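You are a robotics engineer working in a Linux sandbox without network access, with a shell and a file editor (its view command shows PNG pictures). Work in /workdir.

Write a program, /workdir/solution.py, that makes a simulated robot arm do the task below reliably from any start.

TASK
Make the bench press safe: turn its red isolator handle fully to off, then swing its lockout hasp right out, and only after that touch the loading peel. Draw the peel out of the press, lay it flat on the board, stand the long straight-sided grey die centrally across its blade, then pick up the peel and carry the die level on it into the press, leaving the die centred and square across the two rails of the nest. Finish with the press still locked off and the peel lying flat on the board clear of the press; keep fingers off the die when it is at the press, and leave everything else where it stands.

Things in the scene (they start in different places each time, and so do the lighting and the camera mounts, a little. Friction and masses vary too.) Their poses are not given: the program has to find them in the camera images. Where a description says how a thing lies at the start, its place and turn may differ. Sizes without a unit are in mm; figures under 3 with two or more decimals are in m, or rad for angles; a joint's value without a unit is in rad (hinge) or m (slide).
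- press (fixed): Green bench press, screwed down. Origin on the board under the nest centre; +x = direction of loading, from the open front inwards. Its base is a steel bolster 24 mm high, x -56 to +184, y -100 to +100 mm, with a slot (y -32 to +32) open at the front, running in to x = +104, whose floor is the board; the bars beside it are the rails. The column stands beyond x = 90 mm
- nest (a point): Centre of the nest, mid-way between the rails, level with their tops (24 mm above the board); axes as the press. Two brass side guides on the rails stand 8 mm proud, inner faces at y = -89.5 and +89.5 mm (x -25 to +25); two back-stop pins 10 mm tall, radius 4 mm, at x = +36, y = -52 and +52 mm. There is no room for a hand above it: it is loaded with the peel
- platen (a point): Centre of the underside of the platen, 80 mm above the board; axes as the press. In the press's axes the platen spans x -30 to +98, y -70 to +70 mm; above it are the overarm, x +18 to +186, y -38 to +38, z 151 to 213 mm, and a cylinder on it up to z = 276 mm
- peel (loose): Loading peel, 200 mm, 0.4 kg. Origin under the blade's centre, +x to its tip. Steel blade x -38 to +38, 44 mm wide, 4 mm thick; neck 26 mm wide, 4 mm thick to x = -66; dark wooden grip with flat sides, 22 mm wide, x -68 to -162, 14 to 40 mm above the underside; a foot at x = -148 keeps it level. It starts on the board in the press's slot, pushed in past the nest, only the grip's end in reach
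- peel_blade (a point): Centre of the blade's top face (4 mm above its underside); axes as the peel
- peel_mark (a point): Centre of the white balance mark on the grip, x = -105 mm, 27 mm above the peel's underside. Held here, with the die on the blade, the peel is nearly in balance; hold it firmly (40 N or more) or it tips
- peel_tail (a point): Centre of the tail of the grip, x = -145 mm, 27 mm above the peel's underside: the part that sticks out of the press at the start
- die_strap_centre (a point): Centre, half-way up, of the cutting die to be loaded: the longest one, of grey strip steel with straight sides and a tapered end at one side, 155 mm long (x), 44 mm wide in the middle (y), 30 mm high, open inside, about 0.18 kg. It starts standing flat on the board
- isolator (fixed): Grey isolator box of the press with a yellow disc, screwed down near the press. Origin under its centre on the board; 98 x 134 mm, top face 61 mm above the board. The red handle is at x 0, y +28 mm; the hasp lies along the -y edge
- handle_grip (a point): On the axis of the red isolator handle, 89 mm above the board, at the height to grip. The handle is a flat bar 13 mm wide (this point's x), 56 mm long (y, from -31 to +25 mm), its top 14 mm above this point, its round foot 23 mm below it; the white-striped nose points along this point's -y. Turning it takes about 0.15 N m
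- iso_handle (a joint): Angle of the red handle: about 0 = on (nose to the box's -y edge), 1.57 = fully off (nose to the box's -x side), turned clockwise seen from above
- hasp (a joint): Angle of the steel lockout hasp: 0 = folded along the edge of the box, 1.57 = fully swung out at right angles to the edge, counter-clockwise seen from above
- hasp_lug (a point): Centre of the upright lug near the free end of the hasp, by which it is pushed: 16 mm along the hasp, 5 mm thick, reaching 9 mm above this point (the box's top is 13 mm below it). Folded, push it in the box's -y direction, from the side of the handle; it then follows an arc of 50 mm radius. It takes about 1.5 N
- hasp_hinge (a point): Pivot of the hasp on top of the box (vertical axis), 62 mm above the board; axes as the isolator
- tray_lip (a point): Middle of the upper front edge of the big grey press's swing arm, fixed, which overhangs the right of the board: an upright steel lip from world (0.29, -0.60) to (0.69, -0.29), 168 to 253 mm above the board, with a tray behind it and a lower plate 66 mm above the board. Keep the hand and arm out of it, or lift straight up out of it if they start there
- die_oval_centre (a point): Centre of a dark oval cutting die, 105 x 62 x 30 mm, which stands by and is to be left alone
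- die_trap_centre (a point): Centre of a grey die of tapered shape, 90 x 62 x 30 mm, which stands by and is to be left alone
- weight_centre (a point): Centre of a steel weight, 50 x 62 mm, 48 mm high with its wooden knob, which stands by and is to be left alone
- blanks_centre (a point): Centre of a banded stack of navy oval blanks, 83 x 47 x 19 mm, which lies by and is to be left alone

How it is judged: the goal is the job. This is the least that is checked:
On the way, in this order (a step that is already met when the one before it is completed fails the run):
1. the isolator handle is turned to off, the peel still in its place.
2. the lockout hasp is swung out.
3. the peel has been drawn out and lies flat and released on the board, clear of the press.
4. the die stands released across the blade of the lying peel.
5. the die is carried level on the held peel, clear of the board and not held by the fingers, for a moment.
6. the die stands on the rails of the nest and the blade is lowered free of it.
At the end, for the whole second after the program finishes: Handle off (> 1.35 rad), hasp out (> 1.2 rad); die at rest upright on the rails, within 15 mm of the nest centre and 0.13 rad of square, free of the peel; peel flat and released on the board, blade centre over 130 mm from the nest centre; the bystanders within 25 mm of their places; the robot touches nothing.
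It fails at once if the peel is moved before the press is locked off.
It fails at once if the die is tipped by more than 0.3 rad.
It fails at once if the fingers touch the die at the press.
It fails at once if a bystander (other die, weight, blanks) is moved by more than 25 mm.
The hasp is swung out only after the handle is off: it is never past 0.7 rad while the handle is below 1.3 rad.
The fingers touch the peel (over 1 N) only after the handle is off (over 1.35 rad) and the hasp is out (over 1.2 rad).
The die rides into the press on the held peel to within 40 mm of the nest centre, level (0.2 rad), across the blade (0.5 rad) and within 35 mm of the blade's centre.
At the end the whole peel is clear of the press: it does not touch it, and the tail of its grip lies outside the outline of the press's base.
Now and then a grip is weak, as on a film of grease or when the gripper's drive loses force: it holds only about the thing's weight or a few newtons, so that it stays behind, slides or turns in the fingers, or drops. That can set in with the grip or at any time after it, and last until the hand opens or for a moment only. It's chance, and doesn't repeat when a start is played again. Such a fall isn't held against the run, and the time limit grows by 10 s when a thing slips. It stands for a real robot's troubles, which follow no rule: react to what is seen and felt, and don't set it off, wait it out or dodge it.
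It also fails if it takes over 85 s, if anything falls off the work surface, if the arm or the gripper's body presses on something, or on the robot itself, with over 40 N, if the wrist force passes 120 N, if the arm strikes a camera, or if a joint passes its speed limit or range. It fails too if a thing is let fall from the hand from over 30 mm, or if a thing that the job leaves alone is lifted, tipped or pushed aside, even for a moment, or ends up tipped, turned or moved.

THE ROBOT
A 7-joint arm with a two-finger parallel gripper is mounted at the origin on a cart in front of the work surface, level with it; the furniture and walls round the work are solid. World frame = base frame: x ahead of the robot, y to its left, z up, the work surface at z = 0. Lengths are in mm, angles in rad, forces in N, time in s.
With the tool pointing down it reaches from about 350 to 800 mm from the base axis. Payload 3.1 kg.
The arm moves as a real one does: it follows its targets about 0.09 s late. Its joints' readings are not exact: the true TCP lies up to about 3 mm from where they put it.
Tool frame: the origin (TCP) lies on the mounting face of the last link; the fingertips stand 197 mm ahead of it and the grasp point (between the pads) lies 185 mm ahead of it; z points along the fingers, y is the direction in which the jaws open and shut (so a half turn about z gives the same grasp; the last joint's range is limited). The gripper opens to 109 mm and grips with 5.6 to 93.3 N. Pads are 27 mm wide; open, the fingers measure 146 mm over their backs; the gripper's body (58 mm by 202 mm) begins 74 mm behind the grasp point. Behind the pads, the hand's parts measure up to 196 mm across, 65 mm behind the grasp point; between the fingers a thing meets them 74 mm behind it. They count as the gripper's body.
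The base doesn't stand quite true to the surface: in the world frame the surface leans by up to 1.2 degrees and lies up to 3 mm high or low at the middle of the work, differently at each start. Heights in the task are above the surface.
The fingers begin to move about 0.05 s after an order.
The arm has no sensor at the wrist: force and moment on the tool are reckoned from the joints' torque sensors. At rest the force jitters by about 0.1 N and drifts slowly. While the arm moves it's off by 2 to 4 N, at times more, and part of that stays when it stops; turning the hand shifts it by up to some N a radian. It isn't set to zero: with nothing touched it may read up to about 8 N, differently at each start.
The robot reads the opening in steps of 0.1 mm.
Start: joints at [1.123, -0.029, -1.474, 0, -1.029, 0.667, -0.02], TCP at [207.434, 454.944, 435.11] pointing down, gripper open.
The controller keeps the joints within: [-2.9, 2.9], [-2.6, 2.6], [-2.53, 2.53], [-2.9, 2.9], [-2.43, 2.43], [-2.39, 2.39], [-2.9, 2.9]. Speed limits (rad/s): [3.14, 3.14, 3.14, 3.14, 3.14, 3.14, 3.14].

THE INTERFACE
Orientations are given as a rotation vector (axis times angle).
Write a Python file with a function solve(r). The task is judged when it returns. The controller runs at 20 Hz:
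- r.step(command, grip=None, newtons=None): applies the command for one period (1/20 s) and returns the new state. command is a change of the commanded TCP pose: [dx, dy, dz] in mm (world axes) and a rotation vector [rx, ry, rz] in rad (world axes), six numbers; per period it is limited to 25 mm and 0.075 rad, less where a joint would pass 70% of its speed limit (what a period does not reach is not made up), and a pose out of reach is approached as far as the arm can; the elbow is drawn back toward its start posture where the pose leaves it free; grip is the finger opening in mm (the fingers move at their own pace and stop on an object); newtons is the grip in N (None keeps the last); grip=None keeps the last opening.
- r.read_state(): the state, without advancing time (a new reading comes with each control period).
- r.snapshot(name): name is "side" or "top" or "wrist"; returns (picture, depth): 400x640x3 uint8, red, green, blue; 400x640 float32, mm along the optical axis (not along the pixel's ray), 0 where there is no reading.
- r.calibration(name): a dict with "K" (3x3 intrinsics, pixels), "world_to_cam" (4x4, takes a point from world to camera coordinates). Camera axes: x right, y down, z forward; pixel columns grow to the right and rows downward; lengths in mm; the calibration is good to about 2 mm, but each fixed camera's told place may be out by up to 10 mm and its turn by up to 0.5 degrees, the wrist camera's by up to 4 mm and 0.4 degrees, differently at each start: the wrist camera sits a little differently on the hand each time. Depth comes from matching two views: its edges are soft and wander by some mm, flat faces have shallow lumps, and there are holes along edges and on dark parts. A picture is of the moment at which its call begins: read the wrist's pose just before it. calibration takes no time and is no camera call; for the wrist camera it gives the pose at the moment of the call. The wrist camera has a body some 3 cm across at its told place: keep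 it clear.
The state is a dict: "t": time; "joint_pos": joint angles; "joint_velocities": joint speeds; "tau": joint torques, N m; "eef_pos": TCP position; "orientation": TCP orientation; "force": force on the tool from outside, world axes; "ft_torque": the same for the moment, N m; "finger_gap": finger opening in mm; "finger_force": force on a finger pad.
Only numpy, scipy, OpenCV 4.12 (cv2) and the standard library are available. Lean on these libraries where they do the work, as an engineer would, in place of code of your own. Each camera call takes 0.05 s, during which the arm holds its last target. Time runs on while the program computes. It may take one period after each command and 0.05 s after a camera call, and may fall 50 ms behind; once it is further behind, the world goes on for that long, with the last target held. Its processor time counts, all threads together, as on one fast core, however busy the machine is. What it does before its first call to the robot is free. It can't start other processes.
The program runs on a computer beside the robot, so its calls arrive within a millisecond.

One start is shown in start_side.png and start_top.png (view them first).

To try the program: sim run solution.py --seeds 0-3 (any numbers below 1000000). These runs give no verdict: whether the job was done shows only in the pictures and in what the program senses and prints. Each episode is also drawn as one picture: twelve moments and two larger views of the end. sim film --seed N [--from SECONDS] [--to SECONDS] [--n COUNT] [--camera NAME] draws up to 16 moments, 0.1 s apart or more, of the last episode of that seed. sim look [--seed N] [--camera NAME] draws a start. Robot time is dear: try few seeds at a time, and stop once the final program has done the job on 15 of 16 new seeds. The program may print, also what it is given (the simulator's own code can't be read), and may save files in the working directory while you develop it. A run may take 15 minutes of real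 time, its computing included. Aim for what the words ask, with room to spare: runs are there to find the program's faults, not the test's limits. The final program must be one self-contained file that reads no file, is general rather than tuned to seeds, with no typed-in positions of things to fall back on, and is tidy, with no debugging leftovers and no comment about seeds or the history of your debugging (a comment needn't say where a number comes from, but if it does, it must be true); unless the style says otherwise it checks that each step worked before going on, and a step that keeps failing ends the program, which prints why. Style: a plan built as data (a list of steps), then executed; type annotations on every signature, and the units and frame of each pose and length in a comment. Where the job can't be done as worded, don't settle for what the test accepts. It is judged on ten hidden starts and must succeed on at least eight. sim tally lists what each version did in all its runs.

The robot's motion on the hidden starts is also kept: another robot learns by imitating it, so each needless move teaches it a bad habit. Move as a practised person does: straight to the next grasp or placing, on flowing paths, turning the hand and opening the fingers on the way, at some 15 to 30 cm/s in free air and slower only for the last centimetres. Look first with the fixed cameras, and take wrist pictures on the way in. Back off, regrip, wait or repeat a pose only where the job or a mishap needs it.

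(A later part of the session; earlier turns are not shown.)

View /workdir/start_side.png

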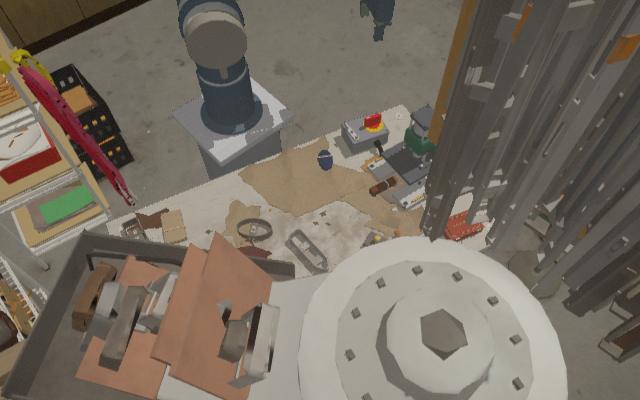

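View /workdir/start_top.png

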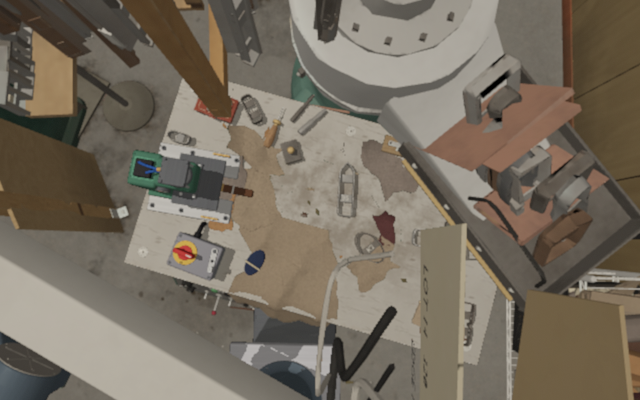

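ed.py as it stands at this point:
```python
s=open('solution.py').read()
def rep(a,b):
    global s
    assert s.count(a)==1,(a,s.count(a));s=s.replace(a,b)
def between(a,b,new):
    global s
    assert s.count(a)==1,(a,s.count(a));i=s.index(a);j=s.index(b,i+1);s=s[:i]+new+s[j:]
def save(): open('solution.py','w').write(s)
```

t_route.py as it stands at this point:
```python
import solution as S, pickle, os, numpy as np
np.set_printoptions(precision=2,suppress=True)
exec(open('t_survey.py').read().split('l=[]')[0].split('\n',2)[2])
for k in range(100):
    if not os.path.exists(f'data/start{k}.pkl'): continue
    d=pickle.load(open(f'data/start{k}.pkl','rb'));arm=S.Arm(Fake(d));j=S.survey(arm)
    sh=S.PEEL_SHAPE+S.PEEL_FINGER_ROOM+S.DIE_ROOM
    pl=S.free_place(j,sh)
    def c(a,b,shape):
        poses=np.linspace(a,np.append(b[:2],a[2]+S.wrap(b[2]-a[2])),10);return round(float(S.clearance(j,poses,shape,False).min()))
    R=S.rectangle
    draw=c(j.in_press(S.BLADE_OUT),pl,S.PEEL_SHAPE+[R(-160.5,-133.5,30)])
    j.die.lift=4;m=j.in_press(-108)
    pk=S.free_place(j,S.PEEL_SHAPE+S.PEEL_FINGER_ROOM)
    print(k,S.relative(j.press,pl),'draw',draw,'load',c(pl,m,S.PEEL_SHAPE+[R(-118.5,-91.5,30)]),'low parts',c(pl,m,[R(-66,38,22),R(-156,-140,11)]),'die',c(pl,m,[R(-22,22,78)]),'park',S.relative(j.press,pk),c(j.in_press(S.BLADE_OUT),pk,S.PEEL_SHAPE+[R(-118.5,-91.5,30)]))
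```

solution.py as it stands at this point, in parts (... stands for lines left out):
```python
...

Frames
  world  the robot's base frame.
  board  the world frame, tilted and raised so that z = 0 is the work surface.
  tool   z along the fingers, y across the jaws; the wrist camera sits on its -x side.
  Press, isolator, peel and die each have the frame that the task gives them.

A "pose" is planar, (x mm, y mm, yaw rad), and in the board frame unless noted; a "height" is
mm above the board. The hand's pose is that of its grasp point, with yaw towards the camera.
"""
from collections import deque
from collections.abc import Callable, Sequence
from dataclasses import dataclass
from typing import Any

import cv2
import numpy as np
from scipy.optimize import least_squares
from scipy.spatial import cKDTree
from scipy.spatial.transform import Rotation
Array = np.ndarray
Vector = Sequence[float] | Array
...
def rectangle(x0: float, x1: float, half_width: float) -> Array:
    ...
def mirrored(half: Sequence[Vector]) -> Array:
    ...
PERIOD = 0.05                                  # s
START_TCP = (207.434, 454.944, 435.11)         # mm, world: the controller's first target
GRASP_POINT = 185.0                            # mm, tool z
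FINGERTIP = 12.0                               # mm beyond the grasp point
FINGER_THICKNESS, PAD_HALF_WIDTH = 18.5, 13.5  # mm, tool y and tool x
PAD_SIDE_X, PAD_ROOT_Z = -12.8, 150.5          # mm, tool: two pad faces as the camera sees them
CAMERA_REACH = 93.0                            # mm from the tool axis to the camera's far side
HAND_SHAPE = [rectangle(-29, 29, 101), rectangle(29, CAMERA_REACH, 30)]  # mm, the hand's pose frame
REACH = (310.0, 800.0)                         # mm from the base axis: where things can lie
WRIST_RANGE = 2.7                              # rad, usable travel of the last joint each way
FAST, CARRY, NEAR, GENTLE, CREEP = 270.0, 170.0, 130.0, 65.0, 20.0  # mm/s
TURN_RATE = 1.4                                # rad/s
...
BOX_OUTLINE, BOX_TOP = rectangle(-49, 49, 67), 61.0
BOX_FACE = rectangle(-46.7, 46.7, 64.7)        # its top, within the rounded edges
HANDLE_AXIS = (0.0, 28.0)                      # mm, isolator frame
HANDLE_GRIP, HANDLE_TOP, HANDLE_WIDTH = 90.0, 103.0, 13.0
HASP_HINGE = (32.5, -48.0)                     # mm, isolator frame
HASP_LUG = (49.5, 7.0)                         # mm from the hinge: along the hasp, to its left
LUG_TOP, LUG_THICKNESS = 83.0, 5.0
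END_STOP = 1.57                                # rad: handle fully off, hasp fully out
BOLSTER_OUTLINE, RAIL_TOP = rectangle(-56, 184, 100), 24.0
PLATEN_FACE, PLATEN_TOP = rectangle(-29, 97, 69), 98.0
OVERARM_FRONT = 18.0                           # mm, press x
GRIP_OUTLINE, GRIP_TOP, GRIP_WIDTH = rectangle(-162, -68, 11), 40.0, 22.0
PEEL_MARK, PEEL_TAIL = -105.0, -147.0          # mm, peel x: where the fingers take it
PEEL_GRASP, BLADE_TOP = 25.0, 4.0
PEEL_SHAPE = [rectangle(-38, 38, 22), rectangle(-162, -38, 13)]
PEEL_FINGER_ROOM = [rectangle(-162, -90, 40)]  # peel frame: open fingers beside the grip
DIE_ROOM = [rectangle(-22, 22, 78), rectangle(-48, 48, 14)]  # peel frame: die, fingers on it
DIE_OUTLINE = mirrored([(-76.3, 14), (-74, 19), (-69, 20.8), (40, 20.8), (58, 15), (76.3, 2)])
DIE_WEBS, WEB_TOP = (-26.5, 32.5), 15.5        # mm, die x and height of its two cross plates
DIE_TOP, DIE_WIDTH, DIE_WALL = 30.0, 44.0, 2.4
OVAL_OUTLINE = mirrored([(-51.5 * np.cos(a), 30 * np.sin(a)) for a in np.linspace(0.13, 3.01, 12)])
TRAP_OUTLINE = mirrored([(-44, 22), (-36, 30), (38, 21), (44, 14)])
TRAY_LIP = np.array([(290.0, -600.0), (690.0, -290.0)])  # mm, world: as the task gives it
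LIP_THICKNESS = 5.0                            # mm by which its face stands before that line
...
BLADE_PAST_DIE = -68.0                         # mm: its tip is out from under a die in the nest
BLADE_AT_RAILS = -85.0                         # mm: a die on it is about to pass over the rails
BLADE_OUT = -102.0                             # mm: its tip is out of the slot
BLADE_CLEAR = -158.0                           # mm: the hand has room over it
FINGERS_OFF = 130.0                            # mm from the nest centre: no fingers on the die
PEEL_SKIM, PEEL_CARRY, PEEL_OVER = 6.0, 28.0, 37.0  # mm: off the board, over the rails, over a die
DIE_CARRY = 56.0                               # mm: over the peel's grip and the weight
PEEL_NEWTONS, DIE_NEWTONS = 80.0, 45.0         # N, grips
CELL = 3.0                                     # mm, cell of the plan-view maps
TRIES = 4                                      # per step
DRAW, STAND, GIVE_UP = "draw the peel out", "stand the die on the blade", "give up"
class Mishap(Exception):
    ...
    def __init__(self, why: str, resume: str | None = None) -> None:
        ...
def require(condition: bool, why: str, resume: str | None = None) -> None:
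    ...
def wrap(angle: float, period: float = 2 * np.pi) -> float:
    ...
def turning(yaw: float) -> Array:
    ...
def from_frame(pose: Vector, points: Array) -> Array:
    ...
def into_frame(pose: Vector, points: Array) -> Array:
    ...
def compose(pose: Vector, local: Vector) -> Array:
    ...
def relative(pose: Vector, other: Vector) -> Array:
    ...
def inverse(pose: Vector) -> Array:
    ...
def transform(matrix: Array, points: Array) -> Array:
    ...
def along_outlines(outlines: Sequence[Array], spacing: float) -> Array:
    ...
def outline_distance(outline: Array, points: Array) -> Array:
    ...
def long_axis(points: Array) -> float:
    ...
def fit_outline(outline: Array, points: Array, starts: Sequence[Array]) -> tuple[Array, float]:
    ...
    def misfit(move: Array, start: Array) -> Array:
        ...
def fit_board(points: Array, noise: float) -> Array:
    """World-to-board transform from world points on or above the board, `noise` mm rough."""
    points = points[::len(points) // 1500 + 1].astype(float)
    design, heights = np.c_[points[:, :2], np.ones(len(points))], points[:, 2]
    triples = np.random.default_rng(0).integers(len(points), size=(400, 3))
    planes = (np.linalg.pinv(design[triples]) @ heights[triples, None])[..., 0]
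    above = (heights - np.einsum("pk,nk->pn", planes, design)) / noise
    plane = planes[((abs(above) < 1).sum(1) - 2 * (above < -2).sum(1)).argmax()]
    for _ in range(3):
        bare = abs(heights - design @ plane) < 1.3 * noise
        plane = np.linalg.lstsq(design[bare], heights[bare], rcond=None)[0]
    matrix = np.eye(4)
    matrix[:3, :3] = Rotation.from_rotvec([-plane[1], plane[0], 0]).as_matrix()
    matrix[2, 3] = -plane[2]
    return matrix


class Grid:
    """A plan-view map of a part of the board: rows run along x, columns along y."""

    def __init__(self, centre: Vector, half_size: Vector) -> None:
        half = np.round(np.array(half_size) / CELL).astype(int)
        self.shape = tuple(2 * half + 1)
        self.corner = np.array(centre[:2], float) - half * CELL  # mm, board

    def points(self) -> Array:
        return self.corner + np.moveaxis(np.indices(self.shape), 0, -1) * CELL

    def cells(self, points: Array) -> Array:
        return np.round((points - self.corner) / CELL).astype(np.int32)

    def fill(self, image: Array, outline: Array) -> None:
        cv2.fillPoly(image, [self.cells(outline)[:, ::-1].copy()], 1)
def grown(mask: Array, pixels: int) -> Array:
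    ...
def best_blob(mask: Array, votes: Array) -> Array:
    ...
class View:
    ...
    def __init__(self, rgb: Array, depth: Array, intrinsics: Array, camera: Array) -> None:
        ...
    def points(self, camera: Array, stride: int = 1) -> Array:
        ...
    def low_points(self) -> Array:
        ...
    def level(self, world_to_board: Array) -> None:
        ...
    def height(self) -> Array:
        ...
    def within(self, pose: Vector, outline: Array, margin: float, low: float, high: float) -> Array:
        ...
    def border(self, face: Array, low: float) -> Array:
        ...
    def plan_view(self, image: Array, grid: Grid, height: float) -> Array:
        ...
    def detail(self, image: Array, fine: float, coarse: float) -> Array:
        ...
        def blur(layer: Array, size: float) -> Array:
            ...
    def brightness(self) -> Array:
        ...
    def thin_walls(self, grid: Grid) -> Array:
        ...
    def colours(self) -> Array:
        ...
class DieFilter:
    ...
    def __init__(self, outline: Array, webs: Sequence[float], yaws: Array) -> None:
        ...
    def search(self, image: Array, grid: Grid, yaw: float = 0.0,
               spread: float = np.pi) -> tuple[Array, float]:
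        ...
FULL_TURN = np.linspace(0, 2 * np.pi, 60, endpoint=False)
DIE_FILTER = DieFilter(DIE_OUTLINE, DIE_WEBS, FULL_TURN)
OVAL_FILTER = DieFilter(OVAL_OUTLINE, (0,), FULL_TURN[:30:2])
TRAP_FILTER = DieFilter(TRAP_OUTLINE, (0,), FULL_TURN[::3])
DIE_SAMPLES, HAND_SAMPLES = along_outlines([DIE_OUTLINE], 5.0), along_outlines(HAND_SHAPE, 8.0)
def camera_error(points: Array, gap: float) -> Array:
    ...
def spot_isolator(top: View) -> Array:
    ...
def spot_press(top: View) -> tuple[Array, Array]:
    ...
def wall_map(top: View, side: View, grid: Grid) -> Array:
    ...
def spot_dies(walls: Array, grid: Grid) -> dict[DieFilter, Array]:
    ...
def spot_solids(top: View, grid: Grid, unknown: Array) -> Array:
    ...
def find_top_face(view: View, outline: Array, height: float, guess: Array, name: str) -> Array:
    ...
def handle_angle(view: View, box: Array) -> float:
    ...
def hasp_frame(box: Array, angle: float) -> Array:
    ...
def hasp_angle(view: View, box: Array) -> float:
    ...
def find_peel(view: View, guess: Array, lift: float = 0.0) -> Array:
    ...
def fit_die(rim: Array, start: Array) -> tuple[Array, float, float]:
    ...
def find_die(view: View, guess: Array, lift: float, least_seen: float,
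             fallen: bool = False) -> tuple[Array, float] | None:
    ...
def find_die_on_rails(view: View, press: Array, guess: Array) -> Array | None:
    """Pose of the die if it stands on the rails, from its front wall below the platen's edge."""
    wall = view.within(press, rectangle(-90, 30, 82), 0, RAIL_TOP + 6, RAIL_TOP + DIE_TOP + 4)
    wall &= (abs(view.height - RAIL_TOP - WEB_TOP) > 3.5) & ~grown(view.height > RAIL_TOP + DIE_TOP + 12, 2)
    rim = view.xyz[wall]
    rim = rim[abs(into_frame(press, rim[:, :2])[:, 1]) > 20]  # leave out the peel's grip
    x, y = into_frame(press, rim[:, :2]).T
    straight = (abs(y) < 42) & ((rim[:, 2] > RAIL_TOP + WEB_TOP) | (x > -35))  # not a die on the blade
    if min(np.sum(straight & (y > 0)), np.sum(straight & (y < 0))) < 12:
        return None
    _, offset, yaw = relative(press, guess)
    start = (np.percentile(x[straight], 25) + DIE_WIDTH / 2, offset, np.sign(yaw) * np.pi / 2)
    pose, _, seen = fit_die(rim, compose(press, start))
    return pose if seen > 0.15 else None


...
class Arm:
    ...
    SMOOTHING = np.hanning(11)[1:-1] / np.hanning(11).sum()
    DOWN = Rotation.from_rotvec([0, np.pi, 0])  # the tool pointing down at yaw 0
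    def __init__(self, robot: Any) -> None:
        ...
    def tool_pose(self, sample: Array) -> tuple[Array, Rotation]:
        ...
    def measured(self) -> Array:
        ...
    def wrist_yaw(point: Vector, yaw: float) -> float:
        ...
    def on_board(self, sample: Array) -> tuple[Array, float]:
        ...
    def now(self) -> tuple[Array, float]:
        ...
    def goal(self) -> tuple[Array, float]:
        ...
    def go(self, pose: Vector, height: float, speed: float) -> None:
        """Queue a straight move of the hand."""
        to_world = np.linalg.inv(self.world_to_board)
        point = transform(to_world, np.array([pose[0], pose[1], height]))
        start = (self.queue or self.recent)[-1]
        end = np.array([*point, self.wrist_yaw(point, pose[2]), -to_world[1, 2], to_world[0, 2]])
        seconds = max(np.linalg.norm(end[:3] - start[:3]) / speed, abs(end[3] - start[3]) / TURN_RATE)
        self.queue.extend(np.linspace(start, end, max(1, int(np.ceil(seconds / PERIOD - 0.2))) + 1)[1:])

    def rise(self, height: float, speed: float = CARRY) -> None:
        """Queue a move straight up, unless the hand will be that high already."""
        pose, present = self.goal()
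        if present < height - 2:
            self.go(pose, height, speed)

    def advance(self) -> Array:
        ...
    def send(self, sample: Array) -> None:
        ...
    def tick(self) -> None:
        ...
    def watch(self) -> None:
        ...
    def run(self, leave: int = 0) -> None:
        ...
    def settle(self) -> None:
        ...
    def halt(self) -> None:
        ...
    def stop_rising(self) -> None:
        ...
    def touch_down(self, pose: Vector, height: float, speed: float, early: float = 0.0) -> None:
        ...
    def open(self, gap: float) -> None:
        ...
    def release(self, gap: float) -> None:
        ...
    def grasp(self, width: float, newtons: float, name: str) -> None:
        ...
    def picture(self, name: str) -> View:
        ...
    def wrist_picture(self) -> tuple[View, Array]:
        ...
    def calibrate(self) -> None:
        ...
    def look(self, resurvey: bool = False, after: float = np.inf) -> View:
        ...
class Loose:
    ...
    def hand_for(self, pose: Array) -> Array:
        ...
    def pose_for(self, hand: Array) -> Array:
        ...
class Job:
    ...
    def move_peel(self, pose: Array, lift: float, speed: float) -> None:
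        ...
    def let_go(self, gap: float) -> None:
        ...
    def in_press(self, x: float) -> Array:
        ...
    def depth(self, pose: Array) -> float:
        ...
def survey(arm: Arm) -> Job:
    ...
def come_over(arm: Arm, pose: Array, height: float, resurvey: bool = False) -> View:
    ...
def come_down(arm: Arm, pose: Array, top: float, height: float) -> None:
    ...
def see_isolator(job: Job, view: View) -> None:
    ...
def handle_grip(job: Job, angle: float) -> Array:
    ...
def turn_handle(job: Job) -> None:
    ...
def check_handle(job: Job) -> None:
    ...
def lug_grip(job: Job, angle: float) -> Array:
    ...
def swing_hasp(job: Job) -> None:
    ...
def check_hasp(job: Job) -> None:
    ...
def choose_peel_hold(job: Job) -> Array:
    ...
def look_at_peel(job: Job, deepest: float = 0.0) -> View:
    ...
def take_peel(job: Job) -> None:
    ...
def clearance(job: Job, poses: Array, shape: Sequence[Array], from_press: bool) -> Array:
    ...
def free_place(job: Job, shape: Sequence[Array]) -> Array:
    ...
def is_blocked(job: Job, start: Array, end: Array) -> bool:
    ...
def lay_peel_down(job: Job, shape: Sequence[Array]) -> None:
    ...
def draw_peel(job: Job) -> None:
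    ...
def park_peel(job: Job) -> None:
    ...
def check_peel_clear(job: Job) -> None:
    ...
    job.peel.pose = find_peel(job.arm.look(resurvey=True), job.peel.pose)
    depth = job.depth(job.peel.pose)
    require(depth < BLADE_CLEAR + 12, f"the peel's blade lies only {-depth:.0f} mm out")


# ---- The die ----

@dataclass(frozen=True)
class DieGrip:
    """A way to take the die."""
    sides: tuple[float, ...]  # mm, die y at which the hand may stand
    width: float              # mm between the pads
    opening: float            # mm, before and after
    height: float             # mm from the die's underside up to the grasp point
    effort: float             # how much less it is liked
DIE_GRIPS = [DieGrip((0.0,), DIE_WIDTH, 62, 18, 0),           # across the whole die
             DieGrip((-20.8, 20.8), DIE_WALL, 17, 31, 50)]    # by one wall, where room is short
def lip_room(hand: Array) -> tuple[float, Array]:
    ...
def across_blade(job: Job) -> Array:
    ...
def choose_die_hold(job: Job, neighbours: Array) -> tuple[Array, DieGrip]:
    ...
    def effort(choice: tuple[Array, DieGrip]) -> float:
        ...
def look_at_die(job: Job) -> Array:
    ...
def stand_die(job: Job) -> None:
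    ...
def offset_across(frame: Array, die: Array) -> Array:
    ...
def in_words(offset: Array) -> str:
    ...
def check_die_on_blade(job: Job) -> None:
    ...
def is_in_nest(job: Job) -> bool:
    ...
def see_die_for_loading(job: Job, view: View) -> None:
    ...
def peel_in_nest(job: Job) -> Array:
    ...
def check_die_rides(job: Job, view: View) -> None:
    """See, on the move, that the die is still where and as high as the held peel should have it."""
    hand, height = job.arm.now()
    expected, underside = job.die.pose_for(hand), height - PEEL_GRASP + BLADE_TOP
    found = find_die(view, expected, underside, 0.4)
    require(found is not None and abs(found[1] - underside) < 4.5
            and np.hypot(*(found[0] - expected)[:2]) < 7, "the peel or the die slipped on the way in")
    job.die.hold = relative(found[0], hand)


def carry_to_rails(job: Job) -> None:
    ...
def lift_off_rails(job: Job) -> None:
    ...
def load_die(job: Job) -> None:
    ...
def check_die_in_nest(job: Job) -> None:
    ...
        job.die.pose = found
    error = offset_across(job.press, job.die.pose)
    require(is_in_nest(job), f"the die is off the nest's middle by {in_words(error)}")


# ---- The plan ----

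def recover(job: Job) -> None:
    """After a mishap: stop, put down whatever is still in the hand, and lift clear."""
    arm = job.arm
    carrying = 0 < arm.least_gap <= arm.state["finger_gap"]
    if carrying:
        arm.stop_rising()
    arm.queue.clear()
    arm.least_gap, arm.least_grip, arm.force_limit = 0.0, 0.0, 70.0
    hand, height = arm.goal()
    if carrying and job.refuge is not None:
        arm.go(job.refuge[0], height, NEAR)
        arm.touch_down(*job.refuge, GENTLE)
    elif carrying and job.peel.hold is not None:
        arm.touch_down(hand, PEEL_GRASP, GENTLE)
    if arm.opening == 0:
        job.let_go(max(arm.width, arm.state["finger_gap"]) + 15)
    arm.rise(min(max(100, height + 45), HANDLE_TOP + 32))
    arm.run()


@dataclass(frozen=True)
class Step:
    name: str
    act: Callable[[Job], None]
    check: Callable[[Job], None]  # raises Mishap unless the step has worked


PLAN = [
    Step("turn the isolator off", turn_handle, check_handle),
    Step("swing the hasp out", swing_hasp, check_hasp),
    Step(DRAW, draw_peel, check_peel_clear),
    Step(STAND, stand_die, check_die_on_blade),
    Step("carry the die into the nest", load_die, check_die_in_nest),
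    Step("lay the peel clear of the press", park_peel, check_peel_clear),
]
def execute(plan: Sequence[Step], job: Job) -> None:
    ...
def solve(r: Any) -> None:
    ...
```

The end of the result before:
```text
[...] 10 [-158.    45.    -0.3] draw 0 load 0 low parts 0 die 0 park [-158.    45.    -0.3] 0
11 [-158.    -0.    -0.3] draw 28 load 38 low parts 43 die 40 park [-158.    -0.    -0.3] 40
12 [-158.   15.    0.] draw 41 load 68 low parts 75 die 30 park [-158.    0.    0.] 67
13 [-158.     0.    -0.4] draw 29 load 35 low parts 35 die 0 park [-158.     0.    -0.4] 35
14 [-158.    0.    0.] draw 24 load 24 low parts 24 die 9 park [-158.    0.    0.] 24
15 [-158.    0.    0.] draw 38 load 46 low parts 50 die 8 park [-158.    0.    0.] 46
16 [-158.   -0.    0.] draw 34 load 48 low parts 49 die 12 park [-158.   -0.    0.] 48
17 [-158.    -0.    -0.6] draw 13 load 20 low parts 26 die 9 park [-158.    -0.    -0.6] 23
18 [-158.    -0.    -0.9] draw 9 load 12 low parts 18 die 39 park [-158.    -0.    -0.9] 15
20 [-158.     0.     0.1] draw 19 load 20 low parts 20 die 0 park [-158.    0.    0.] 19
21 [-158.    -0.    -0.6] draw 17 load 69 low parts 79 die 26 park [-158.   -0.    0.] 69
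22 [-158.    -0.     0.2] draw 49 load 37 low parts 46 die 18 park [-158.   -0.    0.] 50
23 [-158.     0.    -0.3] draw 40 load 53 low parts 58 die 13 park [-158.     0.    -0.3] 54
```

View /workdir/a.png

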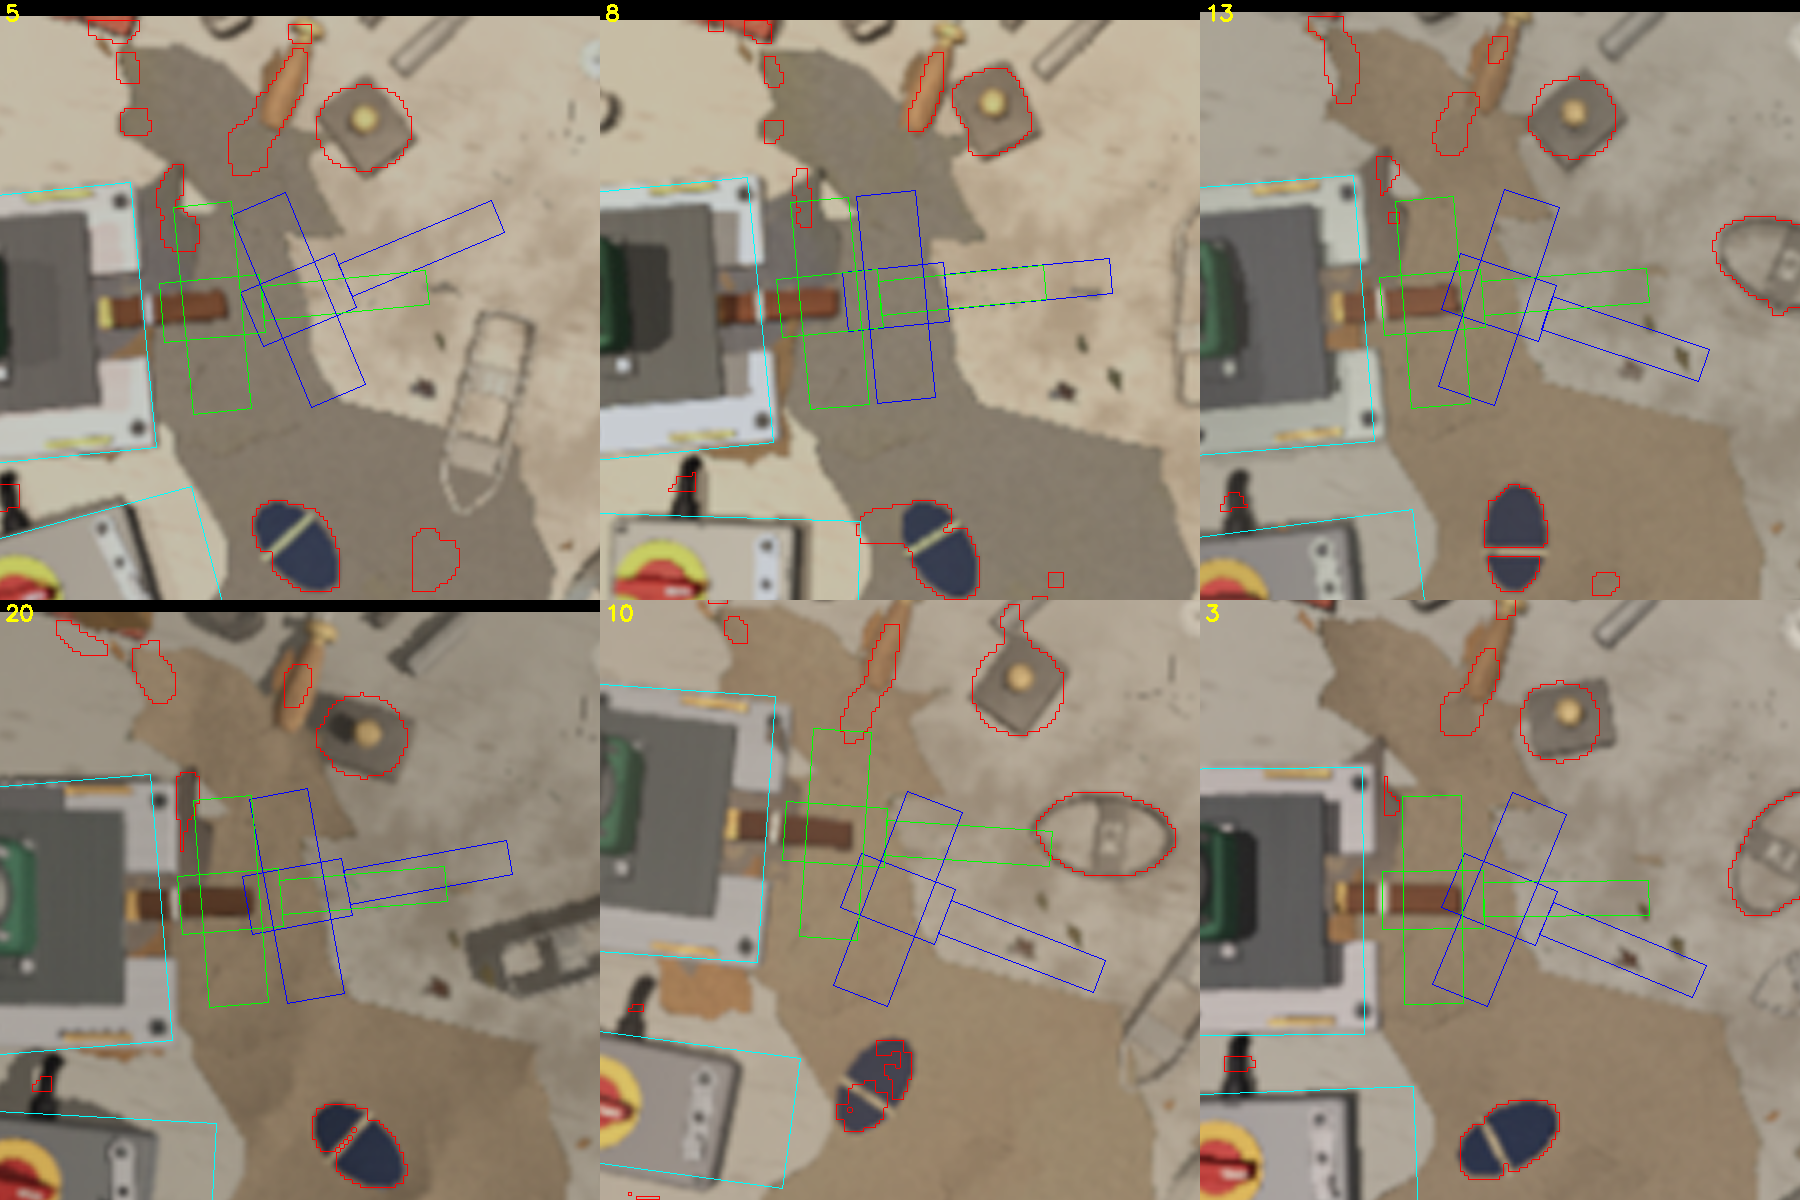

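```bash
cd /workdir && cat > e21.py <<'E'
from ed import *
between('def recover(job','@dataclass(frozen=True)\nclass Step','''def put_down(job: Job) -> None:
    """Set the load down where it is, or at its refuge if something may be under it."""
    hand, height = job.arm.goal()
    place = job.refuge
    if job.peel.hold is not None:
        room = clearance(job, job.peel.pose_for(hand)[None], PEEL_SHAPE + PEEL_FINGER_ROOM, True)
        if place is None or room[0] > 8:
            place = (hand, PEEL_GRASP)
    if place is not None:
        job.arm.go(place[0], height, NEAR)
        job.arm.touch_down(*place, GENTLE)


def recover(job: Job) -> None:
    """After a mishap: stop, put down whatever is still in the hand, and lift clear."""
    arm = job.arm
    carrying, height = 0 < arm.least_gap <= arm.state["finger_gap"], arm.now()[1]
    arm.queue.clear()
    arm.least_gap, arm.least_grip, arm.force_limit = 0.0, 0.0, 70.0
    if carrying:
        arm.stop_rising()
        put_down(job)
    if arm.opening == 0:
        job.let_go(max(arm.width, arm.state["finger_gap"]) + 15)
    arm.rise(min(max(100, height + 45), HANDLE_TOP + 32))
    arm.run()


''')
save()
E
python3 e21.py; awk 'length>100{print FILENAME": "FNR": "$0}' solution.py; python3 - <<'E'
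import ast,re
s=open('/workdir/solution.py').read();t=ast.parse(s)
for n in ast.walk(t):
    if isinstance(n,ast.FunctionDef):
        if n.returns is None or any(a.annotation is None and a.arg!='self' for a in n.args.args): print('annot',n.name)
        if len(re.findall(r'\b'+n.name+r'\b',s))<2 and not n.name.startswith('__'): print('unused',n.name)
for w in set(re.findall(r'\b[A-Z][A-Z_]{2,}\b',s)):
    if len(re.findall(r'\b'+w+r'\b',s))<2: print('once',w)
print([n.name for n in ast.walk(t) if isinstance(n,ast.FunctionDef) and not ast.get_docstring(n)])
E
python3 -m pyflakes solution.py
```

```text
solution.py: 348:     """How far (mm, tool frame) the wrist camera misplaces things, from its points on the fingers."""
solution.py: 391:     require(platen.sum() > 200 and grip.sum() > 25, "the top camera does not show the peel in the press")
solution.py: 406:     return top.thin_walls(grid) + np.roll(side.thin_walls(grid), (reach - row, reach - column), (0, 1))
solution.py: 529:     wall &= (abs(view.height - RAIL_TOP - WEB_TOP) > 3.5) & ~grown(view.height > RAIL_TOP + DIE_TOP + 12, 2)
solution.py: 533:     straight = (abs(y) < 42) & ((rim[:, 2] > RAIL_TOP + WEB_TOP) | (x > -35))  # not a die on the blade
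solution.py: 571:         turn = Rotation.from_rotvec([*sample[4:], 0]) * Rotation.from_euler("z", sample[3]) * self.DOWN
solution.py: 583:         """`yaw`, give or take whole turns, as the last joint reaches it with the hand at `point`."""
solution.py: 605:         seconds = max(np.linalg.norm(end[:3] - start[:3]) / speed, abs(end[3] - start[3]) / TURN_RATE)
solution.py: 606:         self.queue.extend(np.linspace(start, end, max(1, int(np.ceil(seconds / PERIOD - 0.2))) + 1)[1:])
solution.py: 695:         """Finish the queued moves and close on a thing `width` mm wide; a weak grip is taken anew."""
solution.py: 709:             require(abs(gap - width) < min(3.5, width / 2), f"the fingers closed to {gap:.1f} mm on the {name}")
solution.py: 722:         """The wrist camera's view, still in the world frame, and its points (mm) in the tool frame."""
solution.py: 916:     """Come over the peel's grip from behind, no further in than press x = `deepest`, and find it."""
solution.py: 1077:     found = find_die(view, die.pose, die.lift, 0.55) or find_die(view, die.pose, 0, 0.55, fallen=True)
solution.py: 1088:     points = into_frame(die.pose, view.xyz[view.within(die.pose, DIE_OUTLINE, 40, die.lift + 19, 80)][:, :2])
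solution.py: 1139:     require(np.all(abs(error) < (8, 8, 0.08)), f"the die is off the blade's middle by {in_words(error)}")
solution.py: 1160:     require(np.all(error < (14, 10, 0.12)), "the die has shifted on the blade", DRAW if at_press else STAND)
solution.py: 1164:     """The peel's pose that centres and squares the riding die, as far as the slot lets the blade."""
solution.py: 1176:             and np.hypot(*(found[0] - expected)[:2]) < 7, "the peel or the die slipped on the way in")
solution.py: 1296:             require(failures[index] < TRIES and mishap.resume != GIVE_UP, f"could not {step.name}: {mishap}")
unused solve
once MORPH_CLOSE
once MORPH_ELLIPSE
once INTER_LINEAR
once TCP
once TM_CCORR
once MORPH_OPEN
once BORDER_CONSTANT
['require', 'wrap', 'turning', 'inverse', 'grown', 'see_isolator', 'turn_handle', 'check_handle', 'swing_hasp', 'check_hasp', 'take_peel', 'draw_peel', 'park_peel', 'check_peel_clear', 'stand_die', 'in_words', 'check_die_on_blade', 'is_in_nest', 'load_die', 'check_die_in_nest', 'solve', '__init__', 'misfit', '__init__', 'points', 'cells', 'fill', '__init__', 'level', 'height', 'brightness', '__init__', '__init__', 'on_board', 'tick', 'run', 'calibrate', 'effort', 'blur']
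```

```bash
cd /workdir && cat > e22.py <<'E'
from ed import *
import ed,re
rep('"""How far (mm, tool frame) the wrist camera misplaces things, from its points on the fingers."""','"""The wrist camera\'s offset, from its points on fingers `gap` apart; all mm, tool frame."""')
rep('''    require(platen.sum() > 200 and grip.sum() > 25, "the top camera does not show the peel in the press")''','''    require(platen.sum() > 200 and grip.sum() > 25, "the top camera does not show the peel")''')
rep('''    return top.thin_walls(grid) + np.roll(side.thin_walls(grid), (reach - row, reach - column), (0, 1))''','''    shift = (reach - row, reach - column)
    return top.thin_walls(grid) + np.roll(side.thin_walls(grid), shift, (0, 1))''')
rep('''    wall &= (abs(view.height - RAIL_TOP - WEB_TOP) > 3.5) & ~grown(view.height > RAIL_TOP + DIE_TOP + 12, 2)
    rim = view.xyz[wall]
''','''    web = abs(view.height - RAIL_TOP - WEB_TOP) <= 3.5
    platen = grown(view.height > RAIL_TOP + DIE_TOP + 12, 2)
    rim = view.xyz[wall & ~web & ~platen]
''')
rep('''    x, y = into_frame(press, rim[:, :2]).T
    straight = (abs(y) < 42) & ((rim[:, 2] > RAIL_TOP + WEB_TOP) | (x > -35))  # not a die on the blade
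''','''    x, y = into_frame(press, rim[:, :2]).T  # mm, press frame
    raised = (rim[:, 2] > RAIL_TOP + WEB_TOP) | (x > -35)  # not a die on the lying blade
    straight = (abs(y) < 42) & raised
''')
rep('''        turn = Rotation.from_rotvec([*sample[4:], 0]) * Rotation.from_euler("z", sample[3]) * self.DOWN
''','''        tilt, yaw = Rotation.from_rotvec([*sample[4:], 0]), Rotation.from_euler("z", sample[3])
        turn = tilt * yaw * self.DOWN
''')
rep('"""`yaw`, give or take whole turns, as the last joint reaches it with the hand at `point`."""','"""`yaw` (rad), give or take whole turns, as the wrist reaches it at a point (mm, world)."""')
rep('''        seconds = max(np.linalg.norm(end[:3] - start[:3]) / speed, abs(end[3] - start[3]) / TURN_RATE)
        self.queue.extend(np.linspace(start, end, max(1, int(np.ceil(seconds / PERIOD - 0.2))) + 1)[1:])
''','''        move = end - start
        seconds = max(np.linalg.norm(move[:3]) / speed, abs(move[3]) / TURN_RATE)
        periods = max(1, int(np.ceil(seconds / PERIOD - 0.2)))
        self.queue.extend(np.linspace(start, end, periods + 1)[1:])
''')
rep('"""Finish the queued moves and close on a thing `width` mm wide; a weak grip is taken anew."""','"""Finish the moves and close on a thing `width` mm wide; a weak grip is taken anew."""')
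rep('''            require(abs(gap - width) < min(3.5, width / 2), f"the fingers closed to {gap:.1f} mm on the {name}")''','''            require(abs(gap - width) < min(3.5, width / 2),
                    f"the fingers closed to {gap:.1f} mm on the {name}")''')
rep('''"""The wrist camera's view, still in the world frame, and its points (mm) in the tool frame."""''','''"""The wrist camera's view, still in the world frame, and its points (mm, tool frame)."""''')
rep('''"""Come over the peel's grip from behind, no further in than press x = `deepest`, and find it."""''','''"""Find the peel, coming over its grip no further in than `deepest` (mm, press x)."""''')
rep('''    found = find_die(view, die.pose, die.lift, 0.55) or find_die(view, die.pose, 0, 0.55, fallen=True)
    if found is None:
''','''    found = (find_die(view, die.pose, die.lift, 0.55)
             or find_die(view, die.pose, 0, 0.55, fallen=True))
    if found is None:  # a wider view, from higher up
''')
rep('''    points = into_frame(die.pose, view.xyz[view.within(die.pose, DIE_OUTLINE, 40, die.lift + 19, 80)][:, :2])
''','''    around = view.within(die.pose, DIE_OUTLINE, 40, die.lift + 19, 80)
    points = into_frame(die.pose, view.xyz[around][:, :2])
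''')
rep('''    require(np.all(abs(error) < (8, 8, 0.08)), f"the die is off the blade's middle by {in_words(error)}")''','''    require(np.all(abs(error) < (8, 8, 0.08)),  # mm, mm, rad, peel frame
            f"the die is off the blade's middle by {in_words(error)}")''')
rep('''    require(np.all(error < (14, 10, 0.12)), "the die has shifted on the blade", DRAW if at_press else STAND)''','''    require(np.all(error < (14, 10, 0.12)),  # mm, mm, rad, peel frame
            "the die has shifted on the blade", DRAW if at_press else STAND)''')
rep('''"""The peel's pose that centres and squares the riding die, as far as the slot lets the blade."""''','''"""The peel's pose that centres and squares the riding die, as far as the slot allows."""''')
rep('''    require(found is not None and abs(found[1] - underside) < 4.5
            and np.hypot(*(found[0] - expected)[:2]) < 7, "the peel or the die slipped on the way in")''','''    require(found is not None and abs(found[1] - underside) < 4.5  # mm
            and np.hypot(*(found[0] - expected)[:2]) < 7,          # mm
            "the peel or the die slipped on the way in")''')
rep('''            require(failures[index] < TRIES and mishap.resume != GIVE_UP, f"could not {step.name}: {mishap}")''','''            require(failures[index] < TRIES and mishap.resume != GIVE_UP,
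                    f"could not {step.name}: {mishap}")''')
def doc(name,text,indent=4):
    m=list(re.finditer(r'def '+name+r'\(.*?\) -> [^\n]*:\n',ed.s));assert len(m)==1,(name,len(m))
    ed.s=ed.s[:m[0].end()]+' '*indent+'"""'+text+'"""\n'+ed.s[m[0].end():]
for n,t in dict(wrap='An angle (rad) brought within half a period of zero.',turning='The 2x2 matrix that turns by `yaw` (rad).',
 inverse='The pose of the outer frame in the frame of `pose`.',grown='A mask widened by `pixels` on every side.',
 see_isolator="Update the isolator's pose from a wrist picture.",turn_handle='Take the handle by its bar and turn it to its stop.',
 check_handle='See, while lifting off, that the handle stands at off.',swing_hasp='Pinch the lug and lead it round its arc to the stop.',
 check_hasp='See, while lifting off, that the hasp stands right out.',take_peel='Go down to the grip and close on it; a die on the blade then moves with the hand too.',
 draw_peel='Take the peel out of the press and lay it where the die has room on it.',park_peel='Take the empty peel out of the press and lay it down.',
 check_peel_clear='See, while lifting off, that the peel lies flat and clear of the press.',stand_die='Take the die and stand it across the middle of the blade.',
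 in_words='An offset (mm, mm, rad) as text.',check_die_on_blade='See, while lifting off, that the die stands centrally across the blade.',
 is_in_nest='Whether the die was last seen on the rails, within 9 mm and 0.07 rad of its place.',load_die='Carry the die in on the peel and lower the blade until the rails have it.',
 check_die_in_nest='See that the die stands centred and square on the rails.',solve='Do the job with the robot `r`, or print why it could not be done.').items(): doc(n,t)
for n,t in dict(cells='Row and column of points (mm, board).',fill='Set the cells inside an outline (mm, board).',level='Put the view into the board frame, given the 4x4 transform (mm) to it.',
 height="Each pixel's height (mm) above the board.",brightness='The logarithm of the grey level.',on_board='Pose and height of a path sample.',tick='Follow the path for one period.',run='Follow the path until only `leave` samples are queued.',calibrate="Measure the wrist camera's offset on the open fingers.").items(): doc(n,t,8)
rep('''    def points(self) -> Array:
''','''    def points(self) -> Array:
        """The centre (mm, board) of each cell."""
''')
rep('''    """A plan-view map of a part of the board: rows run along x, columns along y."""''','''    """A plan-view map round a centre (mm, board): rows run along x, columns along y."""''')
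rep('"""Queue a straight move of the hand."""','"""Queue a straight move of the hand to a pose and height, at `speed` mm/s."""')
rep('"""Queue a move straight up, unless the hand will be that high already."""','"""Queue a move straight up to `height` (mm), unless the hand will be that high already."""')
rep('''A "pose" is planar, (x mm, y mm, yaw rad), and in the board frame unless noted; a "height" is
mm above the board. The hand's pose is that of its grasp point, with yaw towards the camera.
''','''A "pose" is planar, (x mm, y mm, yaw rad), and in the board frame unless noted; a "height" is
mm above the board, and a "lift" is the height of a thing's underside. An "outline" is a list of
corners (mm) in its thing's frame. The hand's pose and height are those of its grasp point, with
yaw towards the camera. Speeds are mm/s; margins, tolerances and finger gaps are mm or rad.
''')
save()
E
python3 e22.py; awk 'length>100{print FILENAME": "FNR": "$0}' solution.py; python3 -m pyflakes solution.py; python3 t_route.py | head -3; wc -l solution.py
```

```text
0 [-158.    -0.    -0.4] draw 22 load 32 low parts 37 die 26 park [-158.    -0.    -0.4] 35
1 [-158.    15.    -0.6] draw 0 load 19 low parts 19 die 9 park [-158.   -0.    0.] 20
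2 [-158.    15.    -0.2] draw 4 load 71 low parts 85 die 39 park [-158.    0.    0.] 90
1354 solution.py
```

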